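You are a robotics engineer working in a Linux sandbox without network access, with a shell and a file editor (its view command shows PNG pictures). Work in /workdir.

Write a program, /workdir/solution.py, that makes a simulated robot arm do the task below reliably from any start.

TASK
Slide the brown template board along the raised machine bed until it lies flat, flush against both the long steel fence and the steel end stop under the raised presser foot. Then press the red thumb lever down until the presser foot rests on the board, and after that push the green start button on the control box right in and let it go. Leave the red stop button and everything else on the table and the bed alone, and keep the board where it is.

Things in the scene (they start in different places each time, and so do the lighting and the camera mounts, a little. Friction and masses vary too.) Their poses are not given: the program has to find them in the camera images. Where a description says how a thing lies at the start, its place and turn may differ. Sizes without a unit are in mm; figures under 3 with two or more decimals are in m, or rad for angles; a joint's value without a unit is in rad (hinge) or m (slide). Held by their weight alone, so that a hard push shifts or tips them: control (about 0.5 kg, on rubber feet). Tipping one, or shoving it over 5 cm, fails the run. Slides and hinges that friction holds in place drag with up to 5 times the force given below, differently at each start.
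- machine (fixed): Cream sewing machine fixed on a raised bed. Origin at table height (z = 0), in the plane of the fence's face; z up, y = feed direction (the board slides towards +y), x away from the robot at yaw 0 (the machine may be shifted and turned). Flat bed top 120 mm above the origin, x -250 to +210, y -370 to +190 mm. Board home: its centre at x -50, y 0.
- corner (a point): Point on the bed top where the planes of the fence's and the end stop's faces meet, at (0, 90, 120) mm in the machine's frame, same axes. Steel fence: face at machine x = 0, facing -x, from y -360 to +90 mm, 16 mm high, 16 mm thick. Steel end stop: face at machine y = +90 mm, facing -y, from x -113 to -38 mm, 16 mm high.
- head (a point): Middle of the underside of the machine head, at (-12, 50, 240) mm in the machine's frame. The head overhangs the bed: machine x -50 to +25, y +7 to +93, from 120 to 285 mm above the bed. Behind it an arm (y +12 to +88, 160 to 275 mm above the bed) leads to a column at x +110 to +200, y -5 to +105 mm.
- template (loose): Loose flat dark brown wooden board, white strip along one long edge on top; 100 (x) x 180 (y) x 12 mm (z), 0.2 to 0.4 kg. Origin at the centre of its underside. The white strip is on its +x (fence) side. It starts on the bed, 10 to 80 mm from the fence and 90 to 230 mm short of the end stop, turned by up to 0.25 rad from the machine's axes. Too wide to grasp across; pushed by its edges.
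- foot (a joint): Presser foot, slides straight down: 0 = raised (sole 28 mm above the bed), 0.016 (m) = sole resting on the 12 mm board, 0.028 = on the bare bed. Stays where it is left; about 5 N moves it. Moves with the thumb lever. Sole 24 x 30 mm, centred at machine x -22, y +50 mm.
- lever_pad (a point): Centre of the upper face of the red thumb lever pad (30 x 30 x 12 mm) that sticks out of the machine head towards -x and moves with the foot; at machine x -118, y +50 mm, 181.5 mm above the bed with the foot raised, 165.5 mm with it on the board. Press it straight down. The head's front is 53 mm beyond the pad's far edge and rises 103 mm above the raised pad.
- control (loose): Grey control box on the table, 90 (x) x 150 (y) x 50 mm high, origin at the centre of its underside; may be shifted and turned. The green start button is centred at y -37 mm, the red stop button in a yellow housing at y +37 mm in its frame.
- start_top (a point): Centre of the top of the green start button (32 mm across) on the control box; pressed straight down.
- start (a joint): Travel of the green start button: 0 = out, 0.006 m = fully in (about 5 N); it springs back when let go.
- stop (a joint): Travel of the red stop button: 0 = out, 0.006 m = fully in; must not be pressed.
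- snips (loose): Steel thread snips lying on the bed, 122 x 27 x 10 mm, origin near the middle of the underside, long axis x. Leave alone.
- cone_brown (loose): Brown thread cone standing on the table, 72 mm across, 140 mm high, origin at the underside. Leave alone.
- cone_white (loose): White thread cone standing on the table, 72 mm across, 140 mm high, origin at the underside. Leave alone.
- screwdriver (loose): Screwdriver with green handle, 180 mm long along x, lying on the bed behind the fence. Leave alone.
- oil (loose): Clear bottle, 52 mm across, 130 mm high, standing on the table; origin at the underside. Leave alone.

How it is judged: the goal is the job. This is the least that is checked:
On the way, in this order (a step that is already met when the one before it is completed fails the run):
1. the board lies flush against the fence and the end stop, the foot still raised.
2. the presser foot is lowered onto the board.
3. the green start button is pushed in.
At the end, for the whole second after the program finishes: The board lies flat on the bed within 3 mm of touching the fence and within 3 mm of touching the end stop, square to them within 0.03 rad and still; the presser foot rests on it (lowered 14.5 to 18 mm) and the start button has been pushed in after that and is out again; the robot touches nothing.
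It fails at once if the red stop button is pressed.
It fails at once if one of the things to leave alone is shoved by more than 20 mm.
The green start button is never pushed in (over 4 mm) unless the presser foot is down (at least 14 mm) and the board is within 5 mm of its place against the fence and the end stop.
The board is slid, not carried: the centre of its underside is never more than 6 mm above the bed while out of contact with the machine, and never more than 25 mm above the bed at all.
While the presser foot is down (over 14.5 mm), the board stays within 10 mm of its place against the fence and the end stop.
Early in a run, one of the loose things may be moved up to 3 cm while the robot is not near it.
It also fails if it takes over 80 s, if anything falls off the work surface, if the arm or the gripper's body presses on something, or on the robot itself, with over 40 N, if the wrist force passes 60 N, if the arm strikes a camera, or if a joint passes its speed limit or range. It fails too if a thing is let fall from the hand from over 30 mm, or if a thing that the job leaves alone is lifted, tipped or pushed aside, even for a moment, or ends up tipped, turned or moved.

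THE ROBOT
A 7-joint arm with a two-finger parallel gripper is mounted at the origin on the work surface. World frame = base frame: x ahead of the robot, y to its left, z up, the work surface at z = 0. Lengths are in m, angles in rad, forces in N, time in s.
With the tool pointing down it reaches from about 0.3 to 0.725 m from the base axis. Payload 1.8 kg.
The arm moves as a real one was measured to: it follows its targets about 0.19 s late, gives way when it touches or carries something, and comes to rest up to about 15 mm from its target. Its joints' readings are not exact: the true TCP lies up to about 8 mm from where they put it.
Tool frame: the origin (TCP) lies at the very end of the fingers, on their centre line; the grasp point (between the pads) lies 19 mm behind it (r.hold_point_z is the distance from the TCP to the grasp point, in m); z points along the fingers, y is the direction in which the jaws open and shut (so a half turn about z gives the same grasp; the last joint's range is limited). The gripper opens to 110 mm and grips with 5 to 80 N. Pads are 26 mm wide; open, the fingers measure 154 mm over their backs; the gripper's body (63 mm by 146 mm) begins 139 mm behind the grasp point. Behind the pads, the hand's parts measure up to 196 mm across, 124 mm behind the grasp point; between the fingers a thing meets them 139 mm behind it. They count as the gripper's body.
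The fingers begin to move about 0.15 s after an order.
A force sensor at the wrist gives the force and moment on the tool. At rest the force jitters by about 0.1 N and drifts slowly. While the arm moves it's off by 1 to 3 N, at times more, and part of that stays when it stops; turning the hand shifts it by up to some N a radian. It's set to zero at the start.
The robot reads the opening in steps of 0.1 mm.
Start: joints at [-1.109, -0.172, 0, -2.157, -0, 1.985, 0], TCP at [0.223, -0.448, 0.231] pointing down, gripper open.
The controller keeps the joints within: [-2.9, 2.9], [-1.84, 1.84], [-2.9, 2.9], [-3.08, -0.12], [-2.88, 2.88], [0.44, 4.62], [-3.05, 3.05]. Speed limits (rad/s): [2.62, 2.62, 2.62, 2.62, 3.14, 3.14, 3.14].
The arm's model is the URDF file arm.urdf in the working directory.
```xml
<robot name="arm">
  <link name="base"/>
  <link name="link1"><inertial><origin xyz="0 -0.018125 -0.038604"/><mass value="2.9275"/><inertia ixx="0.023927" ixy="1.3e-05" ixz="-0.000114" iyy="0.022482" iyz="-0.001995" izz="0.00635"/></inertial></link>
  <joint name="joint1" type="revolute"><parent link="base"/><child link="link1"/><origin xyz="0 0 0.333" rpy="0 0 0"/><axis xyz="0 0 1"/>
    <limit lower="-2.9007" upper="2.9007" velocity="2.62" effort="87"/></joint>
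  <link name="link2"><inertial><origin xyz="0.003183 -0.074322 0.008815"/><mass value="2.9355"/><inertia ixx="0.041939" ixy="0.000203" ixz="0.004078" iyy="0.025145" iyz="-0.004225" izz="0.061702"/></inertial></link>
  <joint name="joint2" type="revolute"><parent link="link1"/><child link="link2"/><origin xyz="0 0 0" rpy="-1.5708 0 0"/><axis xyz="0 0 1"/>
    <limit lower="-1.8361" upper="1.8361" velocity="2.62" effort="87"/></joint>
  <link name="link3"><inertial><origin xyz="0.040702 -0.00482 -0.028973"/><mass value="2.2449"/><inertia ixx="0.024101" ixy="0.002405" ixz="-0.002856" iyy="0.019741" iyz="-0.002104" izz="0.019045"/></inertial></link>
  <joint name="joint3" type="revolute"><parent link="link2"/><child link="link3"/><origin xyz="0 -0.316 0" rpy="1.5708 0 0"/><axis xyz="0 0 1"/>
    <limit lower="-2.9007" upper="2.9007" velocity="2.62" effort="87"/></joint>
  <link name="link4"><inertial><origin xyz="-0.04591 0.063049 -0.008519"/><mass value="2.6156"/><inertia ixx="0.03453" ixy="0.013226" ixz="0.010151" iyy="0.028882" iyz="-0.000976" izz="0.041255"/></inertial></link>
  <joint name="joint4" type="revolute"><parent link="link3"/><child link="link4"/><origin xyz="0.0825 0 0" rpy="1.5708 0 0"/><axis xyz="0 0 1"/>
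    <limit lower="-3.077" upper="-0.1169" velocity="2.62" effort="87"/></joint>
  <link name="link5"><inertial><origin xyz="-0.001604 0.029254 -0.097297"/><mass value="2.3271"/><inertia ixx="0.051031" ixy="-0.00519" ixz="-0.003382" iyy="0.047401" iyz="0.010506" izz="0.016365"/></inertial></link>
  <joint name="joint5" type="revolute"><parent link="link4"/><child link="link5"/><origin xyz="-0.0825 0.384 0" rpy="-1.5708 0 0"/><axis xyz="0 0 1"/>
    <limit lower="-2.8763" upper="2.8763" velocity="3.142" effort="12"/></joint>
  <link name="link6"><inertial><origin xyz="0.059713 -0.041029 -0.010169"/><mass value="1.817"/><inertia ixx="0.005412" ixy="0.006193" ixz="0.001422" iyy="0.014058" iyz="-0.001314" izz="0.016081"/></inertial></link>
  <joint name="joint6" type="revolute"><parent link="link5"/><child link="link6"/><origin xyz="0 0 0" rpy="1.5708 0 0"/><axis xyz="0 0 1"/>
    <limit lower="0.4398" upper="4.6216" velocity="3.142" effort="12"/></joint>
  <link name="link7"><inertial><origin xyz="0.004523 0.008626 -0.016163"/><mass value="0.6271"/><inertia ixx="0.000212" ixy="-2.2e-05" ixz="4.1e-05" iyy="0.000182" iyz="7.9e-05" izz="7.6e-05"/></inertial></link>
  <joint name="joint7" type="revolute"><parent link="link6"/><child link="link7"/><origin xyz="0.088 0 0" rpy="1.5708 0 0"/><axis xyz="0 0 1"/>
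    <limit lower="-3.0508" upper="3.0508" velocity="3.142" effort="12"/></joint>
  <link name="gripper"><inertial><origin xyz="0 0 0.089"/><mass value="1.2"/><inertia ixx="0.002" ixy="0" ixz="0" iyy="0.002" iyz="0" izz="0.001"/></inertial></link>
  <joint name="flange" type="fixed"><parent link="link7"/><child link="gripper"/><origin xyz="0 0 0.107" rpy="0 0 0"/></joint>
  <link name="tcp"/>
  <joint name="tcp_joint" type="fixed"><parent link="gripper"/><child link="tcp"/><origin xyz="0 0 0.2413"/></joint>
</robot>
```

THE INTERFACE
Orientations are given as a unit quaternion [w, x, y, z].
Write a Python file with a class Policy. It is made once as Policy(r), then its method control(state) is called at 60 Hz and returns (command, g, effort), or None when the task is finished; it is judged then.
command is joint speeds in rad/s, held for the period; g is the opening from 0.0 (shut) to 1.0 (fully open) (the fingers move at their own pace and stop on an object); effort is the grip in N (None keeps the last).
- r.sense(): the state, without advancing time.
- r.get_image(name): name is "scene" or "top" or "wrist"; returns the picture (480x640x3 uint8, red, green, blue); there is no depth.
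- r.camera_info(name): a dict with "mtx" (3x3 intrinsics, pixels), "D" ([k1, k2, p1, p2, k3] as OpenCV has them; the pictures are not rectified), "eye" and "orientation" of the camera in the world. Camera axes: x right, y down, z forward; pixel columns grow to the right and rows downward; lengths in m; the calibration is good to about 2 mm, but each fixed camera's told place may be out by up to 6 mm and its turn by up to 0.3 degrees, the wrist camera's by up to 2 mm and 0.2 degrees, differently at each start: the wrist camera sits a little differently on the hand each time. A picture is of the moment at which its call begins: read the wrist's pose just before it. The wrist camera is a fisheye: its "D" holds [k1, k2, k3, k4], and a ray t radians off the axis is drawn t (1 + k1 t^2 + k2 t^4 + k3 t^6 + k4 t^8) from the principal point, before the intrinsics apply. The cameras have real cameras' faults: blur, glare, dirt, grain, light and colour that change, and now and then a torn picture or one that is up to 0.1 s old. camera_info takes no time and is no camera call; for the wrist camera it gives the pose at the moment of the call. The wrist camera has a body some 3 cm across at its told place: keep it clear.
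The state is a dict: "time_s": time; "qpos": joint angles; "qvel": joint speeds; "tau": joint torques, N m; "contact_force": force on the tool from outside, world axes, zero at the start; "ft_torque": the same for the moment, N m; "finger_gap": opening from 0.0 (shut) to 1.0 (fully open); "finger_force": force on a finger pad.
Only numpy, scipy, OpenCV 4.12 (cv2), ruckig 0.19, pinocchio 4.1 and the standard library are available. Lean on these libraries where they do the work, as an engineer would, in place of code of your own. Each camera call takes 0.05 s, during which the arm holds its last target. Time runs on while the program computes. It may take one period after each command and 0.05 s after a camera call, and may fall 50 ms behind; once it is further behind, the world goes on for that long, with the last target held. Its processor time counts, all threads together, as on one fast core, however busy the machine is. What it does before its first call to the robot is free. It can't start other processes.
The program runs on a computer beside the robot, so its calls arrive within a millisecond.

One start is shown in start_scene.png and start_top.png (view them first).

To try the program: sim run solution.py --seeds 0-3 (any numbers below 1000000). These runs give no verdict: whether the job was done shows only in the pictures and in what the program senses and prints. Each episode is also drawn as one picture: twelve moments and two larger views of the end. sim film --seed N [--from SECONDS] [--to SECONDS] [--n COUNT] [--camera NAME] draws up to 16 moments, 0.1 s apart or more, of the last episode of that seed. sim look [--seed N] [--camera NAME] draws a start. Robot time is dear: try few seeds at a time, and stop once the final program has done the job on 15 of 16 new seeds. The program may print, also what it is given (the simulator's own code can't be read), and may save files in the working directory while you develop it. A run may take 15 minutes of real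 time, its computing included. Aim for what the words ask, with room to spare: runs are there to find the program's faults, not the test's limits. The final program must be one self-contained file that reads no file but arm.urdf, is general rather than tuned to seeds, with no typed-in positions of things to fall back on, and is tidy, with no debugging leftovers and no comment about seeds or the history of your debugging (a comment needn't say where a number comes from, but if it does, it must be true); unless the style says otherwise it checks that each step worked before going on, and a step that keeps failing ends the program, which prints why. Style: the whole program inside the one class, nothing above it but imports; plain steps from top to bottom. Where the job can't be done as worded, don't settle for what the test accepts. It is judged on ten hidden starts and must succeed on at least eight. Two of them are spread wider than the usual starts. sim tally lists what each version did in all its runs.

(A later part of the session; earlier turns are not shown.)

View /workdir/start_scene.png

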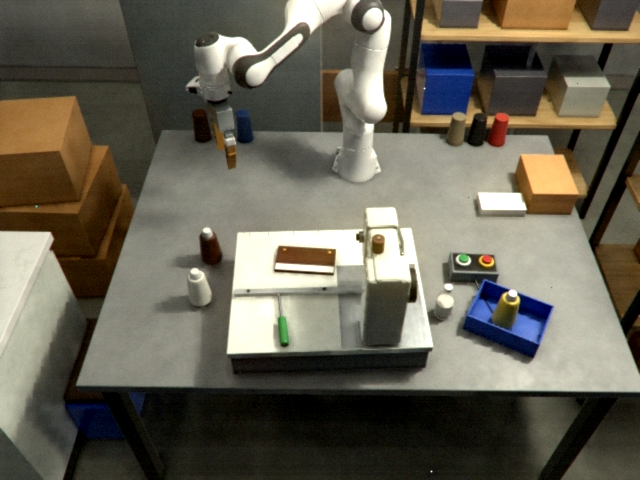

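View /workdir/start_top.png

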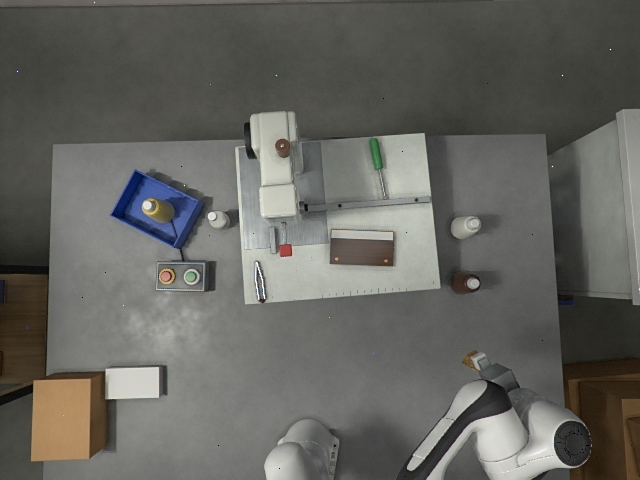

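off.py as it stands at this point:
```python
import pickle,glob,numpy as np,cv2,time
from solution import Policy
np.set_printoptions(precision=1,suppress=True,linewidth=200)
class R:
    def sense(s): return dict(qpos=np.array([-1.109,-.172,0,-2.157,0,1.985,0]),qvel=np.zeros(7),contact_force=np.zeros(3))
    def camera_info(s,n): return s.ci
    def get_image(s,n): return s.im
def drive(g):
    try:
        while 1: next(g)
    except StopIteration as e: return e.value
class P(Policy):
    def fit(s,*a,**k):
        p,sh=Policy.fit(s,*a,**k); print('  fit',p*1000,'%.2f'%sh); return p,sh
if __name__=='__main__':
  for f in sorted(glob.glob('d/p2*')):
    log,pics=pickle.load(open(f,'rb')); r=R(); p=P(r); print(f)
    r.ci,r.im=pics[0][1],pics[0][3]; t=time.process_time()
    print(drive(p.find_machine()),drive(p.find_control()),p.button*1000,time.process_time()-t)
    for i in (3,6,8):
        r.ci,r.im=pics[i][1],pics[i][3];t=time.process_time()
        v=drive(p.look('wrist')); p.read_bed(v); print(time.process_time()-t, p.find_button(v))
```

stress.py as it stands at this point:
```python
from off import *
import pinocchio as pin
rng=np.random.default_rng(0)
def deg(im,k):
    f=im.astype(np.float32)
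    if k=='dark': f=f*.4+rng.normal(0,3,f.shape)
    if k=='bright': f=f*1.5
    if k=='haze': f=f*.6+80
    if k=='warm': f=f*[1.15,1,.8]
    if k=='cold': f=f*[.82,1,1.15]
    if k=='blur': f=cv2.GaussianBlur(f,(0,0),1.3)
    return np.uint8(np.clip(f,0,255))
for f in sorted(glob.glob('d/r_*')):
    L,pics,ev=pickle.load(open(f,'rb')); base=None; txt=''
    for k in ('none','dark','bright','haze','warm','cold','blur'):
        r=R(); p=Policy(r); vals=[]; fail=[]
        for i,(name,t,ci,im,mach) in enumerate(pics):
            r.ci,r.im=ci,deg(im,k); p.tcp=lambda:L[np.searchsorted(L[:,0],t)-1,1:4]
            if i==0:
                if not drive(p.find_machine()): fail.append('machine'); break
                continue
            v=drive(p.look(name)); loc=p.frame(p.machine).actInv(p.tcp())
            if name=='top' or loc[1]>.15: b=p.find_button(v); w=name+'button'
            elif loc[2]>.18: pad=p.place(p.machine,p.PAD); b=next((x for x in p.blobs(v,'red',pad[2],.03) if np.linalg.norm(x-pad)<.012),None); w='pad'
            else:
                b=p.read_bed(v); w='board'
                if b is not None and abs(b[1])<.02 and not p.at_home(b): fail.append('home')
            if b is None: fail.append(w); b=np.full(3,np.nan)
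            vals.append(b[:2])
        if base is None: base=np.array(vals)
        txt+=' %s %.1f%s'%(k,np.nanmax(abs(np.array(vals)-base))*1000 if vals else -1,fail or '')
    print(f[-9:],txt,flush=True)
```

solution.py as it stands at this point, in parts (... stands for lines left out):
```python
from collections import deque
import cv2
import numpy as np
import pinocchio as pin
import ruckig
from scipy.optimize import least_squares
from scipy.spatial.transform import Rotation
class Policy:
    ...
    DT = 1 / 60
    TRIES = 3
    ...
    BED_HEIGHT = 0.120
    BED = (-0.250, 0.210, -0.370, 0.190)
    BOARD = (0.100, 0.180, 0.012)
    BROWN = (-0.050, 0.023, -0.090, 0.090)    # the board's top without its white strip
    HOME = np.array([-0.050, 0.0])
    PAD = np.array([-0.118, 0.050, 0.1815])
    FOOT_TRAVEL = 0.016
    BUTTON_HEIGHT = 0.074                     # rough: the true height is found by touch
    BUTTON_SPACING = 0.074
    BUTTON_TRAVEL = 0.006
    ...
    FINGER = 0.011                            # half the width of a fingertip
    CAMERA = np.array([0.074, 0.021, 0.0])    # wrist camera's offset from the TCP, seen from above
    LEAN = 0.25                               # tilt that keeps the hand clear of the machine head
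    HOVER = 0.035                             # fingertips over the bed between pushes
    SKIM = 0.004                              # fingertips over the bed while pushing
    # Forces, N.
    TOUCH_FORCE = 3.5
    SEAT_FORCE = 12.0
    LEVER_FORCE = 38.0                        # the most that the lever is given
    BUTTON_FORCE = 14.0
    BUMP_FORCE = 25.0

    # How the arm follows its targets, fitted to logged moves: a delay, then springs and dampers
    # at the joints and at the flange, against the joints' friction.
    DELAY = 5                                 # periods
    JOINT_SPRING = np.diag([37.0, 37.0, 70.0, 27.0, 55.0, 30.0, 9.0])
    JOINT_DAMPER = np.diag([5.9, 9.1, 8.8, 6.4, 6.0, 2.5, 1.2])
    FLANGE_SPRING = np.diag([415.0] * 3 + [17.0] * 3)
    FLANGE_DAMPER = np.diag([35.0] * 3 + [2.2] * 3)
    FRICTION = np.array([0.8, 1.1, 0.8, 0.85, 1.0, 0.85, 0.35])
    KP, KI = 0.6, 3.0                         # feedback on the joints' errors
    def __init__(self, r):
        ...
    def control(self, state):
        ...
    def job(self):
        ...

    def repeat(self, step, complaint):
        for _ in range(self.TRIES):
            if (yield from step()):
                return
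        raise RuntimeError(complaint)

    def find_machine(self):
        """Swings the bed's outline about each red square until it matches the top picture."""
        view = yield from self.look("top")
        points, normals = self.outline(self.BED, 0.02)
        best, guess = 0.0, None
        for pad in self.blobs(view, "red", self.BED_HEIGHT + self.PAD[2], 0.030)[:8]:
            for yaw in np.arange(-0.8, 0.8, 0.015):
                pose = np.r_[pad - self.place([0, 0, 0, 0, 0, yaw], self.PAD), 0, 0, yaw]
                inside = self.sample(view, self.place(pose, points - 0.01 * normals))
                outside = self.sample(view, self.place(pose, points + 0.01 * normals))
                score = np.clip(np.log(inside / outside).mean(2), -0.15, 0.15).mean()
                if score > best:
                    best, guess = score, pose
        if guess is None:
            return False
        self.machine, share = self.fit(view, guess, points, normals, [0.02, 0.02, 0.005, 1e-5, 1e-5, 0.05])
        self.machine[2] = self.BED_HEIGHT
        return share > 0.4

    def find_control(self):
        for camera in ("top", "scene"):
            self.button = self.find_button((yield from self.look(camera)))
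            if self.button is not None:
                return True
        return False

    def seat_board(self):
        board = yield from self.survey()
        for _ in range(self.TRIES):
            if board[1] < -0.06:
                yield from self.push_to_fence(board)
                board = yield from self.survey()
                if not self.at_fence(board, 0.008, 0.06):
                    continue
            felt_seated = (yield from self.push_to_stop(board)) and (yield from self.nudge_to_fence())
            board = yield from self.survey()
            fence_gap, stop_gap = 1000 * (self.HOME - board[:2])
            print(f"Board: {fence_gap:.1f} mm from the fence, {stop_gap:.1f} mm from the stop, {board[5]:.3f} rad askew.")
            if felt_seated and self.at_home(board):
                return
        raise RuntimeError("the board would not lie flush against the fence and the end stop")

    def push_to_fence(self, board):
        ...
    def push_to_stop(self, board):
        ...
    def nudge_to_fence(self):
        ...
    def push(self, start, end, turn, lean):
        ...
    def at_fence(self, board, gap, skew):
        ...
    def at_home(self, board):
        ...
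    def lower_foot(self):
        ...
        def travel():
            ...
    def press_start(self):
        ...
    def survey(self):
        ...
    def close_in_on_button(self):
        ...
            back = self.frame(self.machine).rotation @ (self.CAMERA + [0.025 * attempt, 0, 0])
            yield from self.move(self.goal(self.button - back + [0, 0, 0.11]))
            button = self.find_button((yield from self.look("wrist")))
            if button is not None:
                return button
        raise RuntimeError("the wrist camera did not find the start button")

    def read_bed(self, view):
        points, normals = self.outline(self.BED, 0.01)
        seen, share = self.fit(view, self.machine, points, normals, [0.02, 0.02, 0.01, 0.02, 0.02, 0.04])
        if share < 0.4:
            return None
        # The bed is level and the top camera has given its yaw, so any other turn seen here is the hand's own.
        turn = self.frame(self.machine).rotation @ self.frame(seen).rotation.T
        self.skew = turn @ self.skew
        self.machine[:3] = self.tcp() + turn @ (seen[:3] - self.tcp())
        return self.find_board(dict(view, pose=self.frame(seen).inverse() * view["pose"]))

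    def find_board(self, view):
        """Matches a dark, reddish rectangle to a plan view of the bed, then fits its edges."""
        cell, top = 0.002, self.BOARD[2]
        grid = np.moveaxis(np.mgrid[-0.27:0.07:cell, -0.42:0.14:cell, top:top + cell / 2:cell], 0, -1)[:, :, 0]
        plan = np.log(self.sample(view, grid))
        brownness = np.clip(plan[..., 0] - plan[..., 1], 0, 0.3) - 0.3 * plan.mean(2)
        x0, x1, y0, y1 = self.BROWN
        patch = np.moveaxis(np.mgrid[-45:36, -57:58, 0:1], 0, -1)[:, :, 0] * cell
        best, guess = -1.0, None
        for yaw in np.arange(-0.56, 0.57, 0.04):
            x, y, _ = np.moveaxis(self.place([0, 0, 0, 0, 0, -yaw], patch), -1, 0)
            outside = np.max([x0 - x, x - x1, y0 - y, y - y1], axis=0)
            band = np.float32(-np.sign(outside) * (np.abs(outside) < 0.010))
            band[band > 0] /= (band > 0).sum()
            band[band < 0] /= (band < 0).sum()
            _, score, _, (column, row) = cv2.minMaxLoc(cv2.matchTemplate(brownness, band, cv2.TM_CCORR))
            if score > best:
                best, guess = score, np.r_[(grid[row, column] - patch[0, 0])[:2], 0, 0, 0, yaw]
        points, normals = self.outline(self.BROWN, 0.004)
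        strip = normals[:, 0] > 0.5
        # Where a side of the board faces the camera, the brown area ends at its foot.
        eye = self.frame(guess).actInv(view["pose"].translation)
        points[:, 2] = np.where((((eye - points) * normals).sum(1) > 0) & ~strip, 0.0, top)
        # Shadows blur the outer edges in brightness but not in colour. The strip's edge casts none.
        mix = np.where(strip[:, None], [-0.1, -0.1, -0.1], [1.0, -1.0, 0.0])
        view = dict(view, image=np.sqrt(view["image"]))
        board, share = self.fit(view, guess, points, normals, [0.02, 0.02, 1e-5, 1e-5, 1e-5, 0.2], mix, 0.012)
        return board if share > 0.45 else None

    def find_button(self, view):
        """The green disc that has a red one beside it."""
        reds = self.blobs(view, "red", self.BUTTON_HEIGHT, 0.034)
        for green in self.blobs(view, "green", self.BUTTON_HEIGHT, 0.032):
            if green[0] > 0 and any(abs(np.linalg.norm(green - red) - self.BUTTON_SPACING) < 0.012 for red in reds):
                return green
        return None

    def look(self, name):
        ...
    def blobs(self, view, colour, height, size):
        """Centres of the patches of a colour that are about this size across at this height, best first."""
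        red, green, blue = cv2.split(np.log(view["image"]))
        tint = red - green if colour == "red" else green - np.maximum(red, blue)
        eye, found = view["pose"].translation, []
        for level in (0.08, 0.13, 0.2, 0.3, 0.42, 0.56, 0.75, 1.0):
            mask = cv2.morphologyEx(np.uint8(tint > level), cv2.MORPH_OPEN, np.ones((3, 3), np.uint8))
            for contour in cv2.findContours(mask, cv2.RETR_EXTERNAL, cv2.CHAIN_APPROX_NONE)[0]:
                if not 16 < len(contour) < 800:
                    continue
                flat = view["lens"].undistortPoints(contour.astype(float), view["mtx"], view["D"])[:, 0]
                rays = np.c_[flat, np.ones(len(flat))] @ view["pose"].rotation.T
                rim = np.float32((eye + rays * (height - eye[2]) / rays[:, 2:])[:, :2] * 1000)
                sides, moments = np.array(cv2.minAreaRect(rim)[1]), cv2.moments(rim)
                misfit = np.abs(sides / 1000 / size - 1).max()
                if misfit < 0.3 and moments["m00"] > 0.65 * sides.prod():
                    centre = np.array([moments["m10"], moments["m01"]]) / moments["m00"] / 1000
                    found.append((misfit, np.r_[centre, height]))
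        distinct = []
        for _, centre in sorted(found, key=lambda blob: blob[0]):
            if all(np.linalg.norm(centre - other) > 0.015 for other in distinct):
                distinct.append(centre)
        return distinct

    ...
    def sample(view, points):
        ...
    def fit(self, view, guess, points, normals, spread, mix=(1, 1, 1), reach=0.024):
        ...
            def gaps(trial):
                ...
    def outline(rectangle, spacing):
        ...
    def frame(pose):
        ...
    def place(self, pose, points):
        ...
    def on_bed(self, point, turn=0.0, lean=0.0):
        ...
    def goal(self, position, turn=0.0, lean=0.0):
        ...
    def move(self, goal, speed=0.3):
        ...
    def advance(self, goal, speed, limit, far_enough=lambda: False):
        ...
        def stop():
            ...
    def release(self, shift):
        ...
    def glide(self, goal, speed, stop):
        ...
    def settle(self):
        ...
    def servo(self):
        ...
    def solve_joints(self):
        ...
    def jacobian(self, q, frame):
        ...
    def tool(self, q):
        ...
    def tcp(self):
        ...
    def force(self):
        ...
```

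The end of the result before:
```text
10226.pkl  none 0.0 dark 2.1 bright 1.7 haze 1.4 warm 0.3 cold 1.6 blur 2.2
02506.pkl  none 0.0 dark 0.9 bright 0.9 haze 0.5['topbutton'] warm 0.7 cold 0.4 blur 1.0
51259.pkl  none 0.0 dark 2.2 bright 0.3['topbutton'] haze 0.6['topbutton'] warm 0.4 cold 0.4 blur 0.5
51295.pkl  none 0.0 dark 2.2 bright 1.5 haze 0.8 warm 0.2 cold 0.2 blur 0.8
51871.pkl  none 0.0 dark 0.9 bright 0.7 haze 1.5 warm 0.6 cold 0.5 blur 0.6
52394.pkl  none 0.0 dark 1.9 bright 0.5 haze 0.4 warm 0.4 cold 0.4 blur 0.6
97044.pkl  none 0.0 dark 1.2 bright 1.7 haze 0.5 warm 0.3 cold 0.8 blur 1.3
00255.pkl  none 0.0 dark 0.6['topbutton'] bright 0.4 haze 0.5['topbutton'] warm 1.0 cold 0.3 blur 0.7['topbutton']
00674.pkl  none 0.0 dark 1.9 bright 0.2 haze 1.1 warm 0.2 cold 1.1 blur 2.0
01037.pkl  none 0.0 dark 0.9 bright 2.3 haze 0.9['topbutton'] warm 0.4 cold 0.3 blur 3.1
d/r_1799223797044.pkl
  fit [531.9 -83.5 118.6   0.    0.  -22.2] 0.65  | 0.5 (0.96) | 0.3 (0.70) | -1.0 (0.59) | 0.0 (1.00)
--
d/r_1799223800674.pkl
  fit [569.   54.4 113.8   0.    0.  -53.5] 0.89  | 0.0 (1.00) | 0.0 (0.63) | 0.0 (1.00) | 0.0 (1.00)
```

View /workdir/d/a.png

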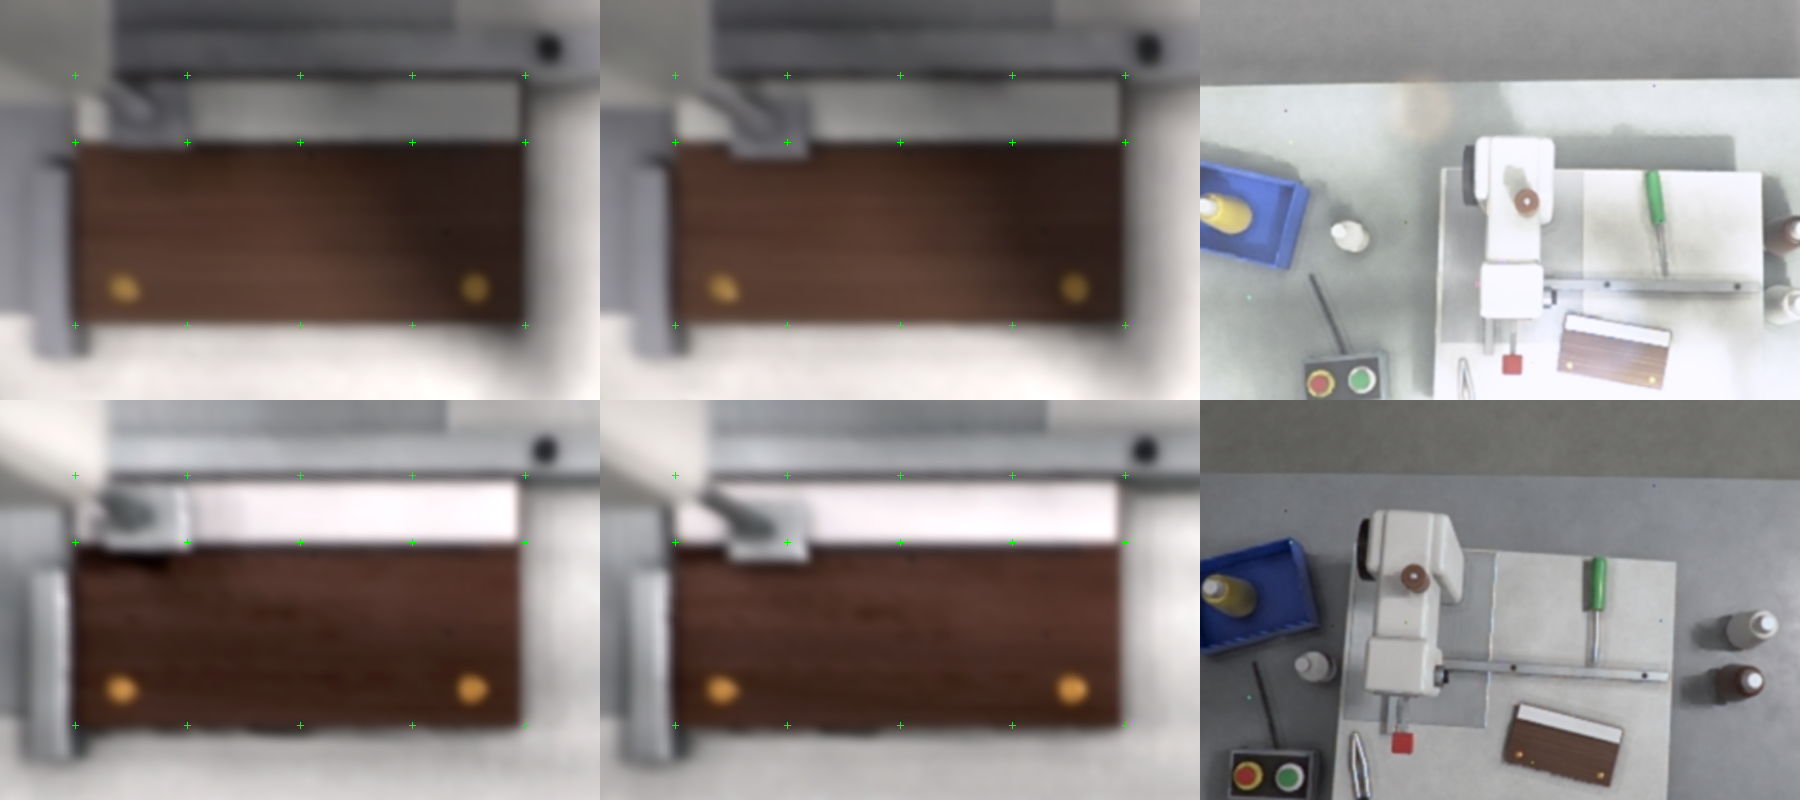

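```bash
cd /workdir; cat > st2.py <<'E'
from off import *
import re
exec(open('stress.py').read().split("for f in sorted")[0])
row=[]
for f in sorted(glob.glob('d/r_*')):
    L,pics,ev=pickle.load(open(f,'rb')); r=R(); p=Policy(r)
    r.ci,r.im=pics[1][2],pics[1][3]; v=drive(p.look('top')); b=p.find_button(v); txt=''
    g=np.moveaxis(np.mgrid[.045:-.045:-.0005,.11:-.04:-.0005,0:.0001],0,-1)[:,:,0]+b
    im=p.sample(v,g); row.append(np.uint8(np.clip(im,0,255))[...,::-1]); l=np.log(im)
    for k in ('none','dark','bright','haze','blur'):
        r.im=deg(pics[1][3],k); v=drive(p.look('top'))
        txt+=' %s g%s r%s'%(k,[round(np.linalg.norm(x-b)*1000) for x in p.blobs(v,'green',.074,.032)],[round(np.linalg.norm(x-b)*1000) for x in p.blobs(v,'red',.074,.034) if np.linalg.norm(x-b)<.1])
    print(f[-9:],'%.2f %.2f'%((l[...,1]-l[...,[0,2]].max(2)).max(),(l[...,0]-l[...,1]).max()),txt)
cv2.imwrite('d/a.png',np.vstack([np.hstack(row[:5]),np.hstack(row[5:10])]))
E
python3 st2.py
```

View /workdir/d/a.png

```text
10226.pkl 0.40 0.83  none g[0] r[75] dark g[1] r[75] bright g[1] r[73] haze g[1] r[75] blur g[1] r[75]
02506.pkl 0.26 0.53  none g[0] r[75] dark g[1] r[76] bright g[1] r[75] haze g[] r[75] blur g[0] r[73]
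51259.pkl 0.23 0.46  none g[0] r[72] dark g[1] r[72] bright g[] r[] haze g[] r[72] blur g[0] r[71]
51295.pkl 0.44 1.01  none g[0] r[72] dark g[1] r[72] bright g[0] r[72] haze g[1] r[72] blur g[1] r[73]
51871.pkl 0.45 0.99  none g[0] r[73] dark g[0] r[73] bright g[1] r[73] haze g[0] r[74] blur g[0] r[74]
52394.pkl 0.45 0.88  none g[0] r[73] dark g[0] r[74] bright g[1] r[73] haze g[1] r[73] blur g[1] r[73]
97044.pkl 0.27 0.47  none g[0] r[74] dark g[0] r[74] bright g[0] r[74] haze g[0] r[74] blur g[0] r[74]
00255.pkl 0.14 0.40  none g[0] r[74] dark g[] r[74] bright g[0] r[74] haze g[] r[74] blur g[] r[74]
00674.pkl 0.44 0.97  none g[0] r[74] dark g[0] r[72] bright g[0] r[74] haze g[1] r[74] blur g[1] r[75]
01037.pkl 0.34 0.74  none g[0] r[74] dark g[0] r[74] bright g[0] r[74] haze g[] r[74] blur g[0] r[75]
```

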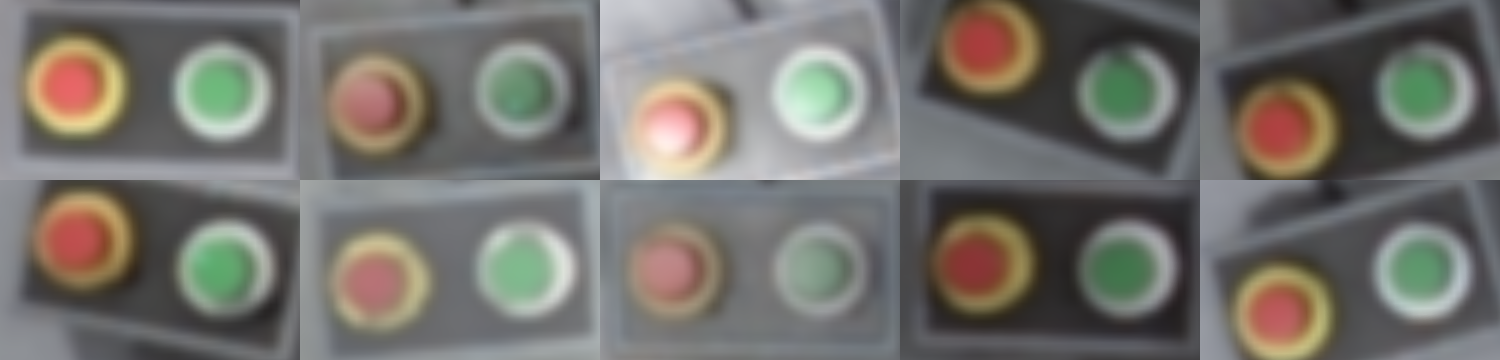

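```bash
cd /workdir; python3 - <<'E'
s=open('solution.py').read()
def rep(a,b):
    global s
    assert s.count(a)==1,(s.count(a),a); s=s.replace(a,b)
def between(a,b,new):
    global s
    i=s.index(a); j=s.index(b,i); s=s[:i]+new+s[j:]
rep("green - np.maximum(red, blue)","green - (red + blue) / 2")
rep("(0.08, 0.13, 0.2, 0.3, 0.42, 0.56, 0.75, 1.0)","(0.03, 0.05, 0.08, 0.13, 0.2, 0.3, 0.42, 0.56, 0.75, 1.0)")
rep("found.append((misfit, np.r_[centre, height]))","found.append((misfit - 0.1 * np.log(level), np.r_[centre, height]))")
rep('''at this height, best first."""''','''at this height.

        Glare can wash a colour out, so faint patches count too, but strong ones that fit well come first.
        """''')
between("    def find_machine(self):","    def find_control(self):",'''    def find_machine(self):
        """Finds the red lever pad from above, and the bed around it with either fixed camera."""
        top = yield from self.look("top")
        pads = self.blobs(top, "red", self.BED_HEIGHT + self.PAD[2], 0.030)[:8]
        self.machine = self.find_bed(top, pads)
        if self.machine is None:
            self.machine = self.find_bed((yield from self.look("scene")), pads)
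        return self.machine is not None

''')
rep('''    def read_bed(self, view):
''','''    def find_bed(self, view, pads):
        """Swings the bed's outline about each possible lever pad and fits the best match: the machine's pose."""
        points, normals = self.outline(self.BED, 0.02)
        best, guess = 0.0, None
        for pad in pads:
            for yaw in np.arange(-0.8, 0.8, 0.015):
                pose = np.r_[pad - self.place([0, 0, 0, 0, 0, yaw], self.PAD), 0, 0, yaw]
                inside = self.sample(view, self.place(pose, points - 0.015 * normals))
                outside = self.sample(view, self.place(pose, points + 0.015 * normals))
                score = np.clip(np.log(inside / outside).mean(2), -0.15, 0.15).mean()
                if score > best:
                    best, guess = score, pose
        if guess is None:
            return None
        pose, share = self.fit(view, guess, points, normals, [0.02, 0.02, 0.005, 1e-5, 1e-5, 0.05])
        pose[2] = self.BED_HEIGHT
        return pose if share > 0.4 else None

    def read_bed(self, view):
''')
rep('''    def read_bed(self, view):
''','''    def read_bed(self, view):
        """Ties the machine's pose to the fingertips by a wrist picture, and finds the board in the same picture."""
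''')
rep("the top camera has given its yaw","a fixed camera has given its yaw")
open('solution.py','w').write(s)
E
python3 stress.py; python3 - <<'E'
from off import *
fs=[(pics[0][1],pics[0][3],pics[2][1],pics[2][3]) for f in sorted(glob.glob('d/p2*')) for log,pics in [pickle.load(open(f,'rb'))]]
o=pickle.load(open(glob.glob('d/probe*')[0],'rb')); fs.append((o['top'][0],o['top'][1][0],o['scene'][0],o['scene'][1][0]))
for a,b,c,d in fs:
    r=R(); p=P(r); r.ci,r.im=a,b; top=drive(p.look('top')); r.ci,r.im=c,d; sc=drive(p.look('scene'))
    pads=p.blobs(top,'red',.3015,.03); print(len(pads),pads[0]*1000); p.find_bed(top,pads[:8]); p.find_bed(sc,pads[:8]); print(p.find_button(top)*1000,p.find_button(sc)*1000)
E
python3 st2.py
```

```text
10226.pkl  none 0.0 dark 2.0 bright 1.7 haze 1.2 warm 1.6 cold 1.7 blur 2.1
02506.pkl  none 0.0 dark 1.5 bright 1.1 haze 0.5 warm 0.7 cold 0.3 blur 1.3
51259.pkl  none 0.0 dark 1.1 bright 0.2['topbutton'] haze 0.8 warm 0.3 cold 0.2 blur 0.4
51295.pkl  none 0.0 dark 2.2 bright 1.6 haze 0.7 warm 0.2 cold 0.2 blur 0.9
51871.pkl  none 0.0 dark 0.7 bright 1.6 haze 1.5 warm 1.6 cold 0.2 blur 1.5
52394.pkl  none 0.0 dark 1.7 bright 0.5 haze 0.5 warm 0.3 cold 0.2 blur 0.4
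97044.pkl  none 0.0 dark 1.4 bright 1.3 haze 0.8 warm 0.4 cold 0.5 blur 1.2
00255.pkl  none 0.0 dark 1.6 bright 0.2 haze 0.4 warm 0.9 cold 0.2 blur 0.4
00674.pkl  none 0.0 dark 1.8 bright 0.2 haze 0.9 warm 2.3 cold 0.5 blur 2.2
01037.pkl  none 0.0 dark 2.3 bright 2.7 haze 1.0 warm 2.0 cold 2.2 blur 2.4
4 [574.6 125.3 301.5]
  fit [690.   68.4 120.    0.   -0.  -66.7] 0.92
  fit [682.   75.8 115.7   0.    0.  -65.3] 0.87
[527.8 414.2  74. ] [523.4 421.   74. ]
6 [542.3 169.9 301.5]
  fit [656.8 112.1 116.4  -0.    0.  -70.9] 0.88
  fit [654.6 113.7 113.3  -0.    0.  -70.3] 0.90
[484.2 439.2  74. ] [492.6 439.3  74. ]
3 [534.   22.3 301.5]
  fit [654.5 -17.1 114.4   0.    0.   72.1] 0.90
  fit [658.6 -24.7 112.1   0.    0.   72.6] 0.83
[471.  292.2  74. ] [485.8 284.5  74. ]
4 [456.8 100.5 301.5]
  fit [573.7  51.4 117.    0.   -0.   -3.1] 0.87
  fit [560.5  54.2 124.8   0.    0.   -3.2] 0.81
[413.9 378.1  74. ] [393.8 384.5  74. ]
10226.pkl 0.40 0.83  none g[0, 653] r[75] dark g[1, 1484, 726, 539, 830] r[74] bright g[2] r[73] haze g[0] r[74] blur g[1, 281] r[75]
02506.pkl 0.26 0.53  none g[1361, 0, 1318] r[73] dark g[2] r[75] bright g[0, 1361] r[74] haze g[0] r[74] blur g[273, 0, 409, 398, 1390, 1295, 1586] r[73]
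51259.pkl 0.23 0.46  none g[0] r[71] dark g[0] r[71] bright g[7] r[] haze g[0] r[71] blur g[0] r[70]
51295.pkl 0.44 1.01  none g[0] r[73] dark g[1] r[73] bright g[0, 1500] r[73] haze g[1] r[73] blur g[1, 1501, 745] r[74]
51871.pkl 0.45 0.98  none g[0, 438, 680, 481] r[73] dark g[1] r[73] bright g[0] r[73] haze g[1] r[73] blur g[1, 680, 1571, 737, 1061] r[73]
52394.pkl 0.45 0.88  none g[0, 361, 407] r[74] dark g[0] r[74] bright g[1, 360] r[73] haze g[0] r[74] blur g[0, 360] r[74]
97044.pkl 0.27 0.47  none g[0] r[73] dark g[0] r[74] bright g[1, 635] r[73] haze g[0] r[73] blur g[1] r[73]
00255.pkl 0.14 0.40  none g[0] r[73] dark g[1] r[73] bright g[0] r[74] haze g[0] r[73] blur g[0, 221] r[73]
00674.pkl 0.45 0.97  none g[0] r[74] dark g[1] r[72] bright g[0] r[74] haze g[1] r[74] blur g[1, 338] r[74]
01037.pkl 0.34 0.74  none g[358, 0, 606] r[74] dark g[1] r[74] bright g[1, 624] r[74] haze g[1] r[74] blur g[0, 357] r[75]
```

```bash
cd /workdir; python3 - <<'E'
s=open('solution.py').read()
def rep(a,b):
    global s
    assert s.count(a)==1,(s.count(a),a); s=s.replace(a,b)
rep('"""The green disc that has a red one beside it."""','"""The green disc, ahead of the robot and within its reach, that has a red one beside it."""')
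rep('''            if green[0] > 0 and any(abs(np.linalg.norm(green - red) - self.BUTTON_SPACING) < 0.012 for red in reds):
''','''            paired = any(abs(np.linalg.norm(green - red) - self.BUTTON_SPACING) < 0.012 for red in reds)
            if paired and green[0] > 0 and 0.25 < np.hypot(*green[:2]) < 0.8:
''')
rep('''    def seat_board(self):
''','''    def seat_board(self):
        """Pushes the board to the fence, then along it to the end stop, until touch and sight agree it is home."""
''')
rep("            if board[1] < -0.06:\n","            if board[1] < -0.06:              # nearer the head there is no room for the open hand\n")
rep("Shadows blur the outer edges in brightness but not in colour. The strip's edge casts none.","Shadows shift the outer edges in brightness but not in colour. The strip's edge casts none.")
rep("    # How the arm follows its targets, fitted to logged moves:","    # How the arm follows its targets, roughly:")
open('solution.py','w').write(s)
E
awk 'length>120' solution.py; sim run solution.py --seeds 100-103
```

```text
            print(f"Board: {fence_gap:.1f} mm from the fence, {stop_gap:.1f} mm from the stop, {board[5]:.3f} rad askew.")
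seed 100: ran (49.25 s, 0.15 s of it while the program computed)
  peaks (forces smoothed over 0.04 s; joint_speed as a share of its limit): {'wrist_N': 22.61, 'joint_speed': 0.51}
  printed:
    Board: -0.8 mm from the fence, -1.1 mm from the stop, -0.002 rad askew.
    Lever: down 17.3 mm under 21 N.
    Start button: in 6.9 mm under 14 N.
    Done: board seated, foot down, start pressed.
seed 101: ran (50.56 s, 0.14 s of it while the program computed)
  peaks (forces smoothed over 0.04 s; joint_speed as a share of its limit): {'wrist_N': 23.0, 'joint_speed': 0.5}
  printed:
    Board: -1.3 mm from the fence, -1.5 mm from the stop, -0.005 rad askew.
    Lever: down 17.2 mm under 21 N.
    Start button: in 7.4 mm under 14 N.
    Done: board seated, foot down, start pressed.
seed 102: ran (49.28 s, 0.06 s of it while the program computed)
  peaks (forces smoothed over 0.04 s; joint_speed as a share of its limit): {'wrist_N': 22.93, 'joint_speed': 0.47}
  printed:
    Board: -0.3 mm from the fence, -1.3 mm from the stop, 0.002 rad askew.
    Lever: down 17.3 mm under 21 N.
    Start button: in 7.4 mm under 14 N.
    Done: board seated, foot down, start pressed.
seed 103: ran (50.3 s, 0.1 s of it while the program computed)
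  peaks (forces smoothed over 0.04 s; joint_speed as a share of its limit): {'wrist_N': 23.45, 'joint_speed': 0.53}
  printed:
    Board: -1.3 mm from the fence, -0.3 mm from the stop, -0.001 rad askew.
    Lever: down 17.2 mm under 21 N.
    Start button: in 7.3 mm under 14 N.
    Done: board seated, foot down, start pressed.
seed 100 drawn, picture: /workdir/pics/film_18_100.png
seed 101 drawn, picture: /workdir/pics/film_18_101.png
seed 102 drawn, picture: /workdir/pics/film_18_102.png
seed 103 drawn, picture: /workdir/pics/film_18_103.png
4 run
```

```bash
cd /workdir; sim run solution.py --seeds 104-109
```

View /workdir/pics/film_18_101.png

```text
seed 104: ran (50.79 s, 0.06 s of it while the program computed)
  peaks (forces smoothed over 0.04 s; joint_speed as a share of its limit): {'wrist_N': 23.58, 'joint_speed': 0.54}
  printed:
    Board: -1.0 mm from the fence, -1.6 mm from the stop, -0.002 rad askew.
    Lever: down 17.2 mm under 22 N.
    Start button: in 7.0 mm under 14 N.
    Done: board seated, foot down, start pressed.
seed 105: ran (50.83 s, 0.14 s of it while the program computed)
  peaks (forces smoothed over 0.04 s; joint_speed as a share of its limit): {'wrist_N': 20.76, 'joint_speed': 0.52}
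  printed:
    Board: -1.0 mm from the fence, -0.8 mm from the stop, -0.000 rad askew.
    Lever: down 17.0 mm under 19 N.
    Start button: in 7.0 mm under 14 N.
    Done: board seated, foot down, start pressed.
seed 106: ran (49.24 s, 0.11 s of it while the program computed)
  peaks (forces smoothed over 0.04 s; joint_speed as a share of its limit): {'wrist_N': 22.09, 'joint_speed': 0.55}
  printed:
    Board: -0.1 mm from the fence, -0.4 mm from the stop, 0.001 rad askew.
    Lever: down 17.2 mm under 20 N.
    Start button: in 7.0 mm under 14 N.
    Done: board seated, foot down, start pressed.
seed 107: ran (50.03 s, 0.05 s of it while the program computed)
  peaks (forces smoothed over 0.04 s; joint_speed as a share of its limit): {'wrist_N': 23.26, 'joint_speed': 0.55}
  printed:
    Board: -1.0 mm from the fence, -0.7 mm from the stop, -0.004 rad askew.
    Lever: down 17.2 mm under 21 N.
    Start button: in 7.1 mm under 14 N.
    Done: board seated, foot down, start pressed.
seed 108: ran (50.77 s, 0.12 s of it while the program computed)
  peaks (forces smoothed over 0.04 s; joint_speed as a share of its limit): {'wrist_N': 22.97, 'joint_speed': 0.5}
  printed:
    Board: -0.3 mm from the fence, -0.4 mm from the stop, -0.005 rad askew.
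    Lever: down 17.3 mm under 22 N.
    Start button: in 7.0 mm under 14 N.
    Done: board seated, foot down, start pressed.
seed 109: ran (49.92 s, 0.1 s of it while the program computed)
  peaks (forces smoothed over 0.04 s; joint_speed as a share of its limit): {'wrist_N': 22.74, 'joint_speed': 0.49}
  printed:
    Board: -1.5 mm from the fence, -2.8 mm from the stop, -0.013 rad askew.
    Lever: down 17.3 mm under 21 N.
    Start button: in 7.1 mm under 14 N.
    Done: board seated, foot down, start pressed.
seed 104 drawn, picture: /workdir/pics/film_24_104.png
seed 105 drawn, picture: /workdir/pics/film_24_105.png
seed 106 drawn, picture: /workdir/pics/film_24_106.png
seed 107 drawn, picture: /workdir/pics/film_24_107.png
seed 108 drawn, picture: /workdir/pics/film_24_108.png
seed 109 drawn, picture: /workdir/pics/film_24_109.png
6 run
```

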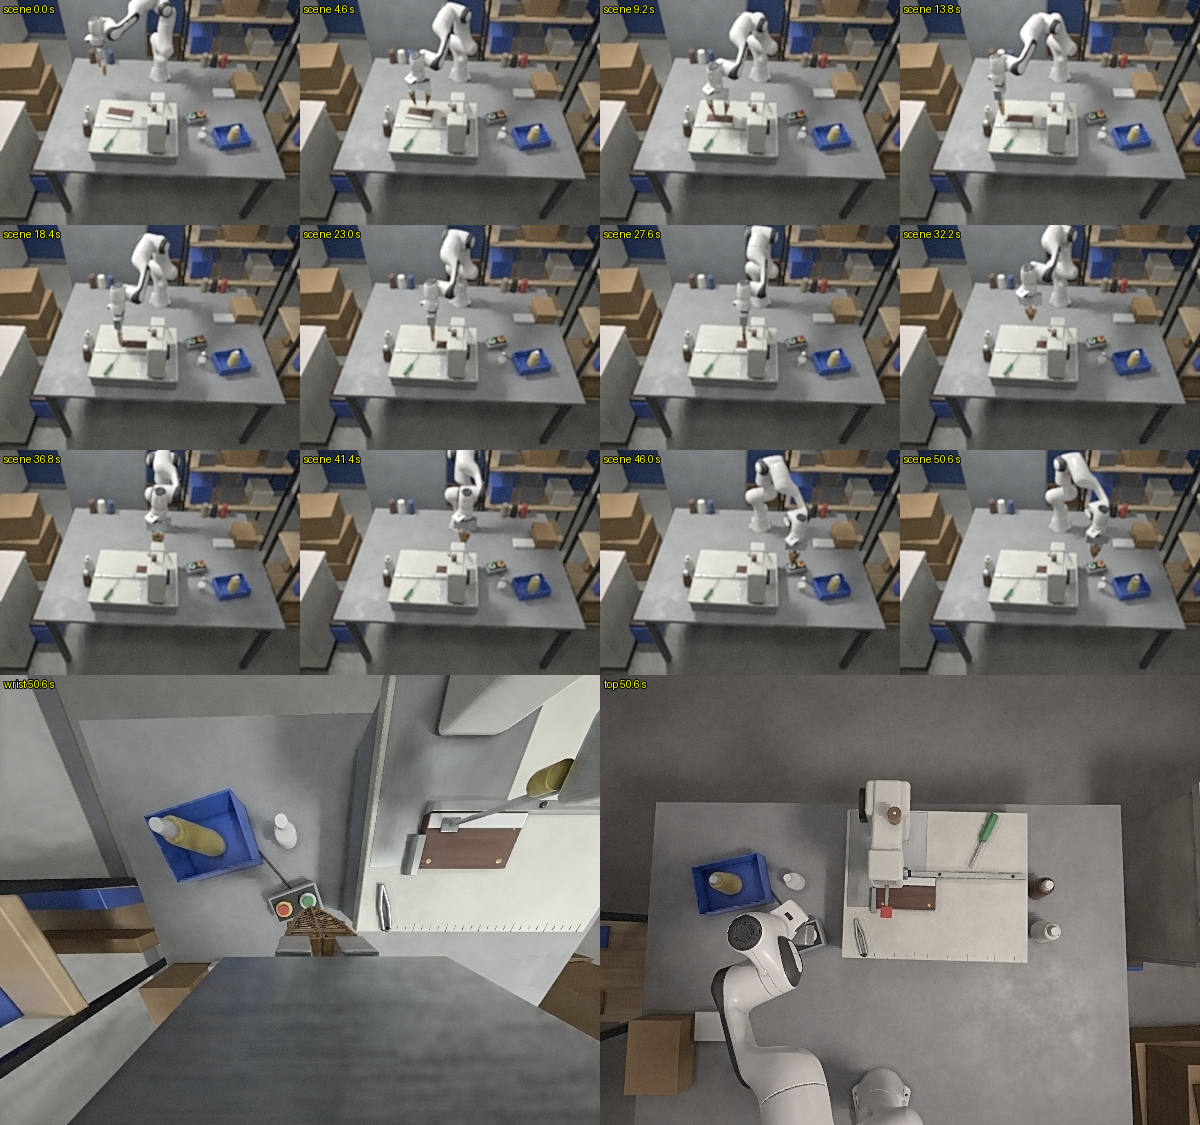

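```bash
cd /workdir; sim run solution.py --seeds 110-115; python3 - <<'E'
import cv2,glob,numpy as np
fs=sorted(glob.glob('pics/film_*_1[01][0-9].png'),key=lambda f:f[-7:]); T=[]
for f in fs:
    im=cv2.imread(f)[740:1000,220:600].copy(); cv2.putText(im,f[-7:-4],(5,20),0,.7,(0,255,255),2); T.append(cv2.resize(im,None,fx=1.25,fy=1.25))
cv2.imwrite('d/a.png',np.vstack([np.hstack(T[i:i+4]) for i in range(0,16,4)]))
E
sim tally
```

View /workdir/d/a.png

```text
seed 110: ran (50.27 s, 0.05 s of it while the program computed)
  peaks (forces smoothed over 0.04 s; joint_speed as a share of its limit): {'wrist_N': 24.18, 'joint_speed': 0.56}
  printed:
    Board: -0.5 mm from the fence, -1.7 mm from the stop, -0.002 rad askew.
    Lever: down 17.3 mm under 22 N.
    Start button: in 7.1 mm under 14 N.
    Done: board seated, foot down, start pressed.
seed 111: ran (49.99 s, 0.11 s of it while the program computed)
  peaks (forces smoothed over 0.04 s; joint_speed as a share of its limit): {'wrist_N': 23.64, 'joint_speed': 0.56}
  printed:
    Board: -1.2 mm from the fence, -2.0 mm from the stop, -0.006 rad askew.
    Lever: down 17.1 mm under 22 N.
    Start button: in 7.0 mm under 14 N.
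    Done: board seated, foot down, start pressed.
seed 112: ran (50.83 s, 0.1 s of it while the program computed)
  peaks (forces smoothed over 0.04 s; joint_speed as a share of its limit): {'wrist_N': 24.1, 'joint_speed': 0.6}
  printed:
    Board: -0.3 mm from the fence, 0.1 mm from the stop, -0.001 rad askew.
    Lever: down 17.2 mm under 22 N.
    Start button: in 7.0 mm under 14 N.
    Done: board seated, foot down, start pressed.
seed 113: ran (48.16 s, 0.17 s of it while the program computed)
  peaks (forces smoothed over 0.04 s; joint_speed as a share of its limit): {'wrist_N': 22.87, 'joint_speed': 0.48}
  printed:
    Board: -1.3 mm from the fence, -1.2 mm from the stop, -0.004 rad askew.
    Lever: down 17.3 mm under 21 N.
    Start button: in 7.2 mm under 14 N.
    Done: board seated, foot down, start pressed.
seed 114: ran (51.5 s, 0.07 s of it while the program computed)
  peaks (forces smoothed over 0.04 s; joint_speed as a share of its limit): {'wrist_N': 23.62, 'joint_speed': 0.55}
  printed:
    Board: -0.1 mm from the fence, -0.6 mm from the stop, 0.002 rad askew.
    Lever: down 17.2 mm under 22 N.
    Start button: in 7.2 mm under 14 N.
    Done: board seated, foot down, start pressed.
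seed 115: ran (49.28 s, 0.13 s of it while the program computed)
  peaks (forces smoothed over 0.04 s; joint_speed as a share of its limit): {'wrist_N': 22.73, 'joint_speed': 0.48}
  printed:
    Board: -0.5 mm from the fence, -0.1 mm from the stop, -0.005 rad askew.
    Lever: down 17.2 mm under 21 N.
    Start button: in 7.1 mm under 14 N.
    Done: board seated, foot down, start pressed.
seed 110 drawn, picture: /workdir/pics/film_30_110.png
seed 111 drawn, picture: /workdir/pics/film_30_111.png
seed 112 drawn, picture: /workdir/pics/film_30_112.png
seed 113 drawn, picture: /workdir/pics/film_30_113.png
seed 114 drawn, picture: /workdir/pics/film_30_114.png
seed 115 drawn, picture: /workdir/pics/film_30_115.png
6 run
version 1, probe.py: 1 runs, on seeds 0; peak wrist force 0 N, highest fall 0 mm, largest shift of a thing to be left alone 0 mm
version 2, probe2.py: 3 runs, on seeds 1-3; peak wrist force 2 N, highest fall 0 mm, largest shift of a thing to be left alone 0 mm
version 3, dbg.py: 1 runs, on seeds 1; peak wrist force 25 N, highest fall 0 mm, largest shift of a thing to be left alone 0 mm
version 4, dbg.py: 1 runs, on seeds 2; peak wrist force 24 N, highest fall 0 mm, largest shift of a thing to be left alone 0 mm
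version 5, dbg.py: 4 runs, on seeds 3-6; peak wrist force 24 N, highest fall 0 mm, largest shift of a thing to be left alone 0 mm
version 6, dbg.py: 4 runs, on seeds 10-13; peak wrist force 24 N, highest fall 0 mm, largest shift of a thing to be left alone 0 mm
version 7, solution.py as it stands: 16 runs, on seeds 100-115; peak wrist force 24 N, highest fall 0 mm, largest shift of a thing to be left alone 0 mm
```

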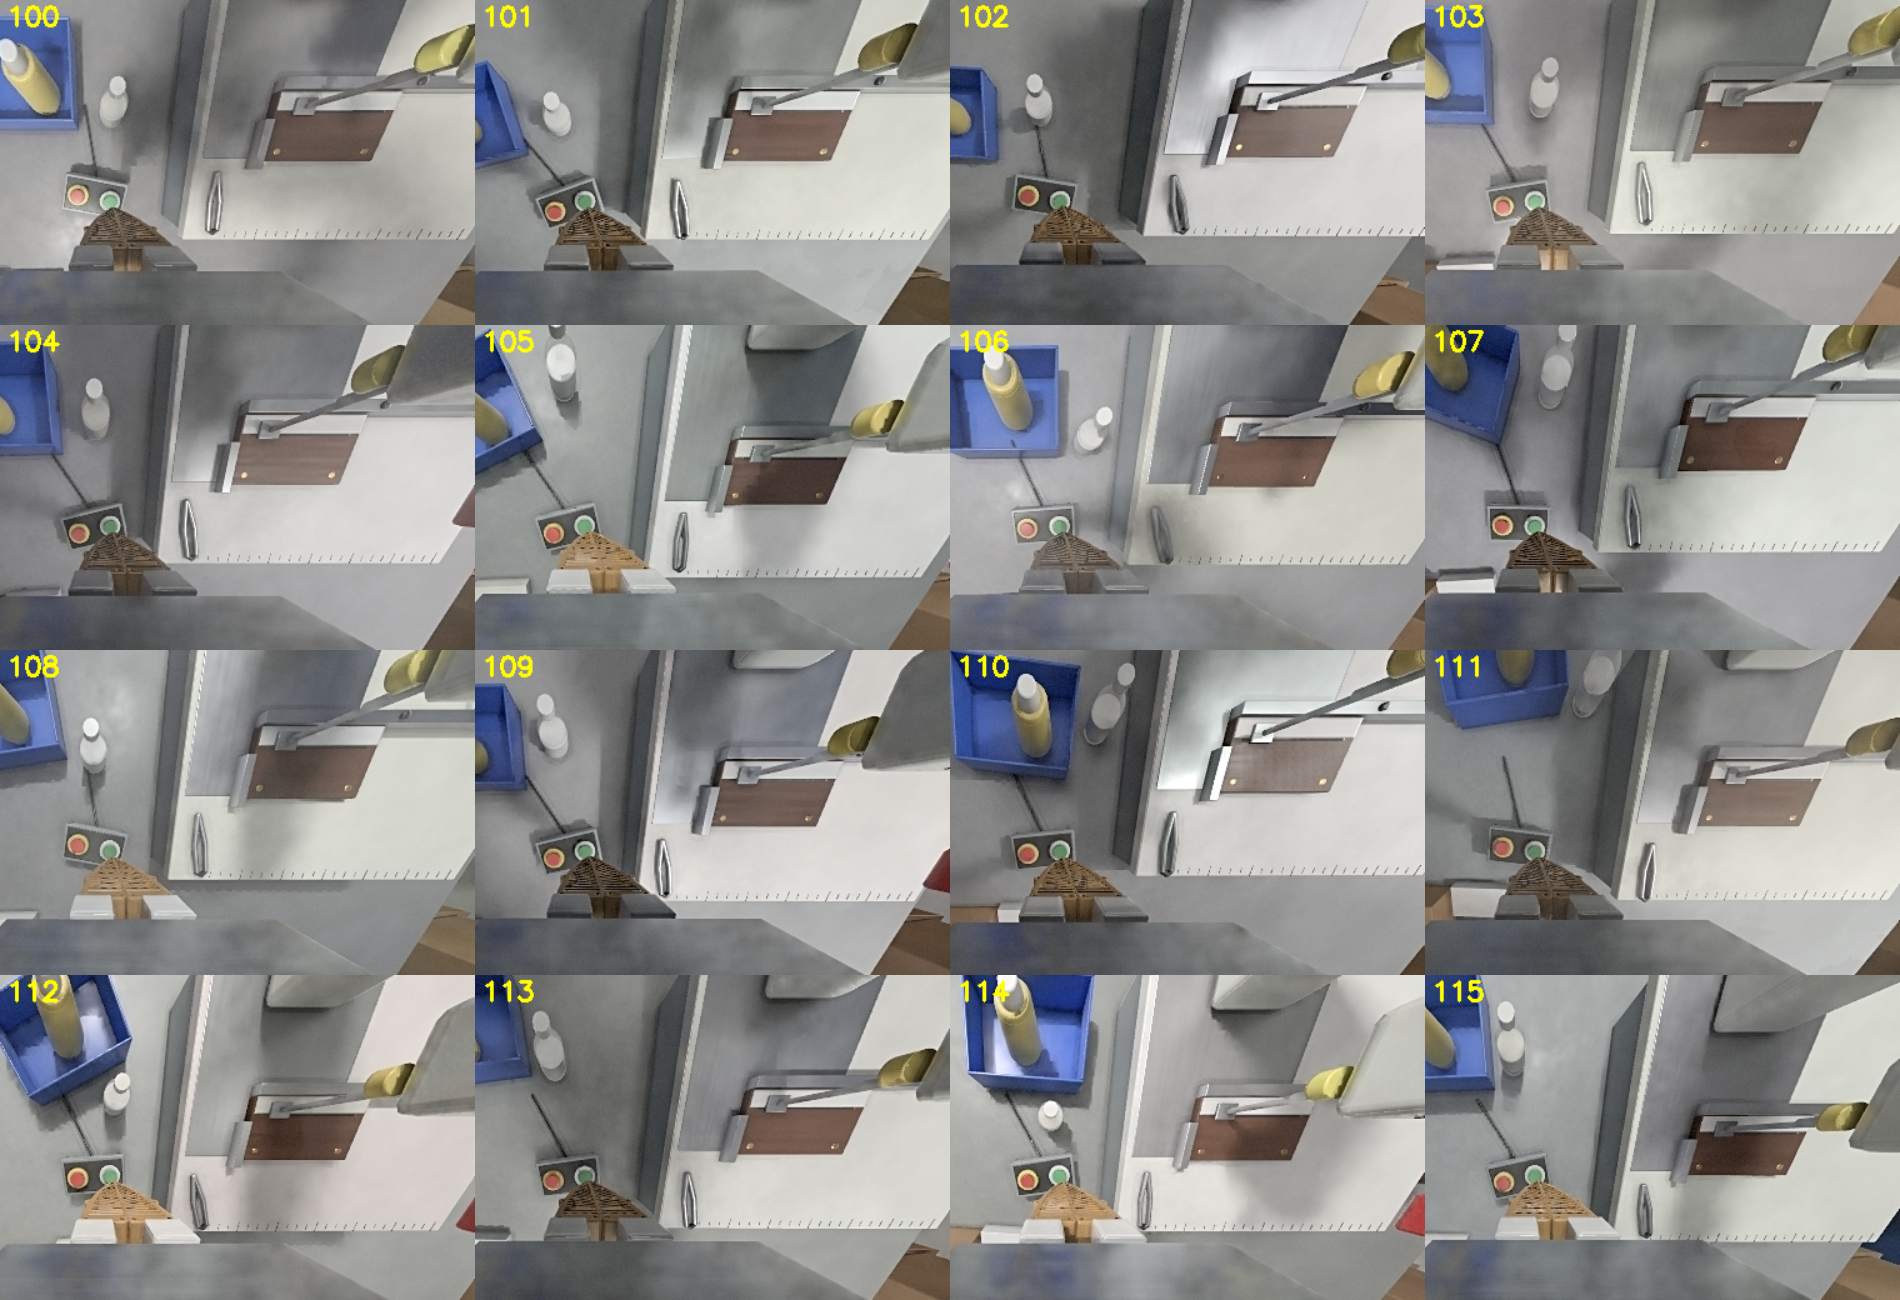

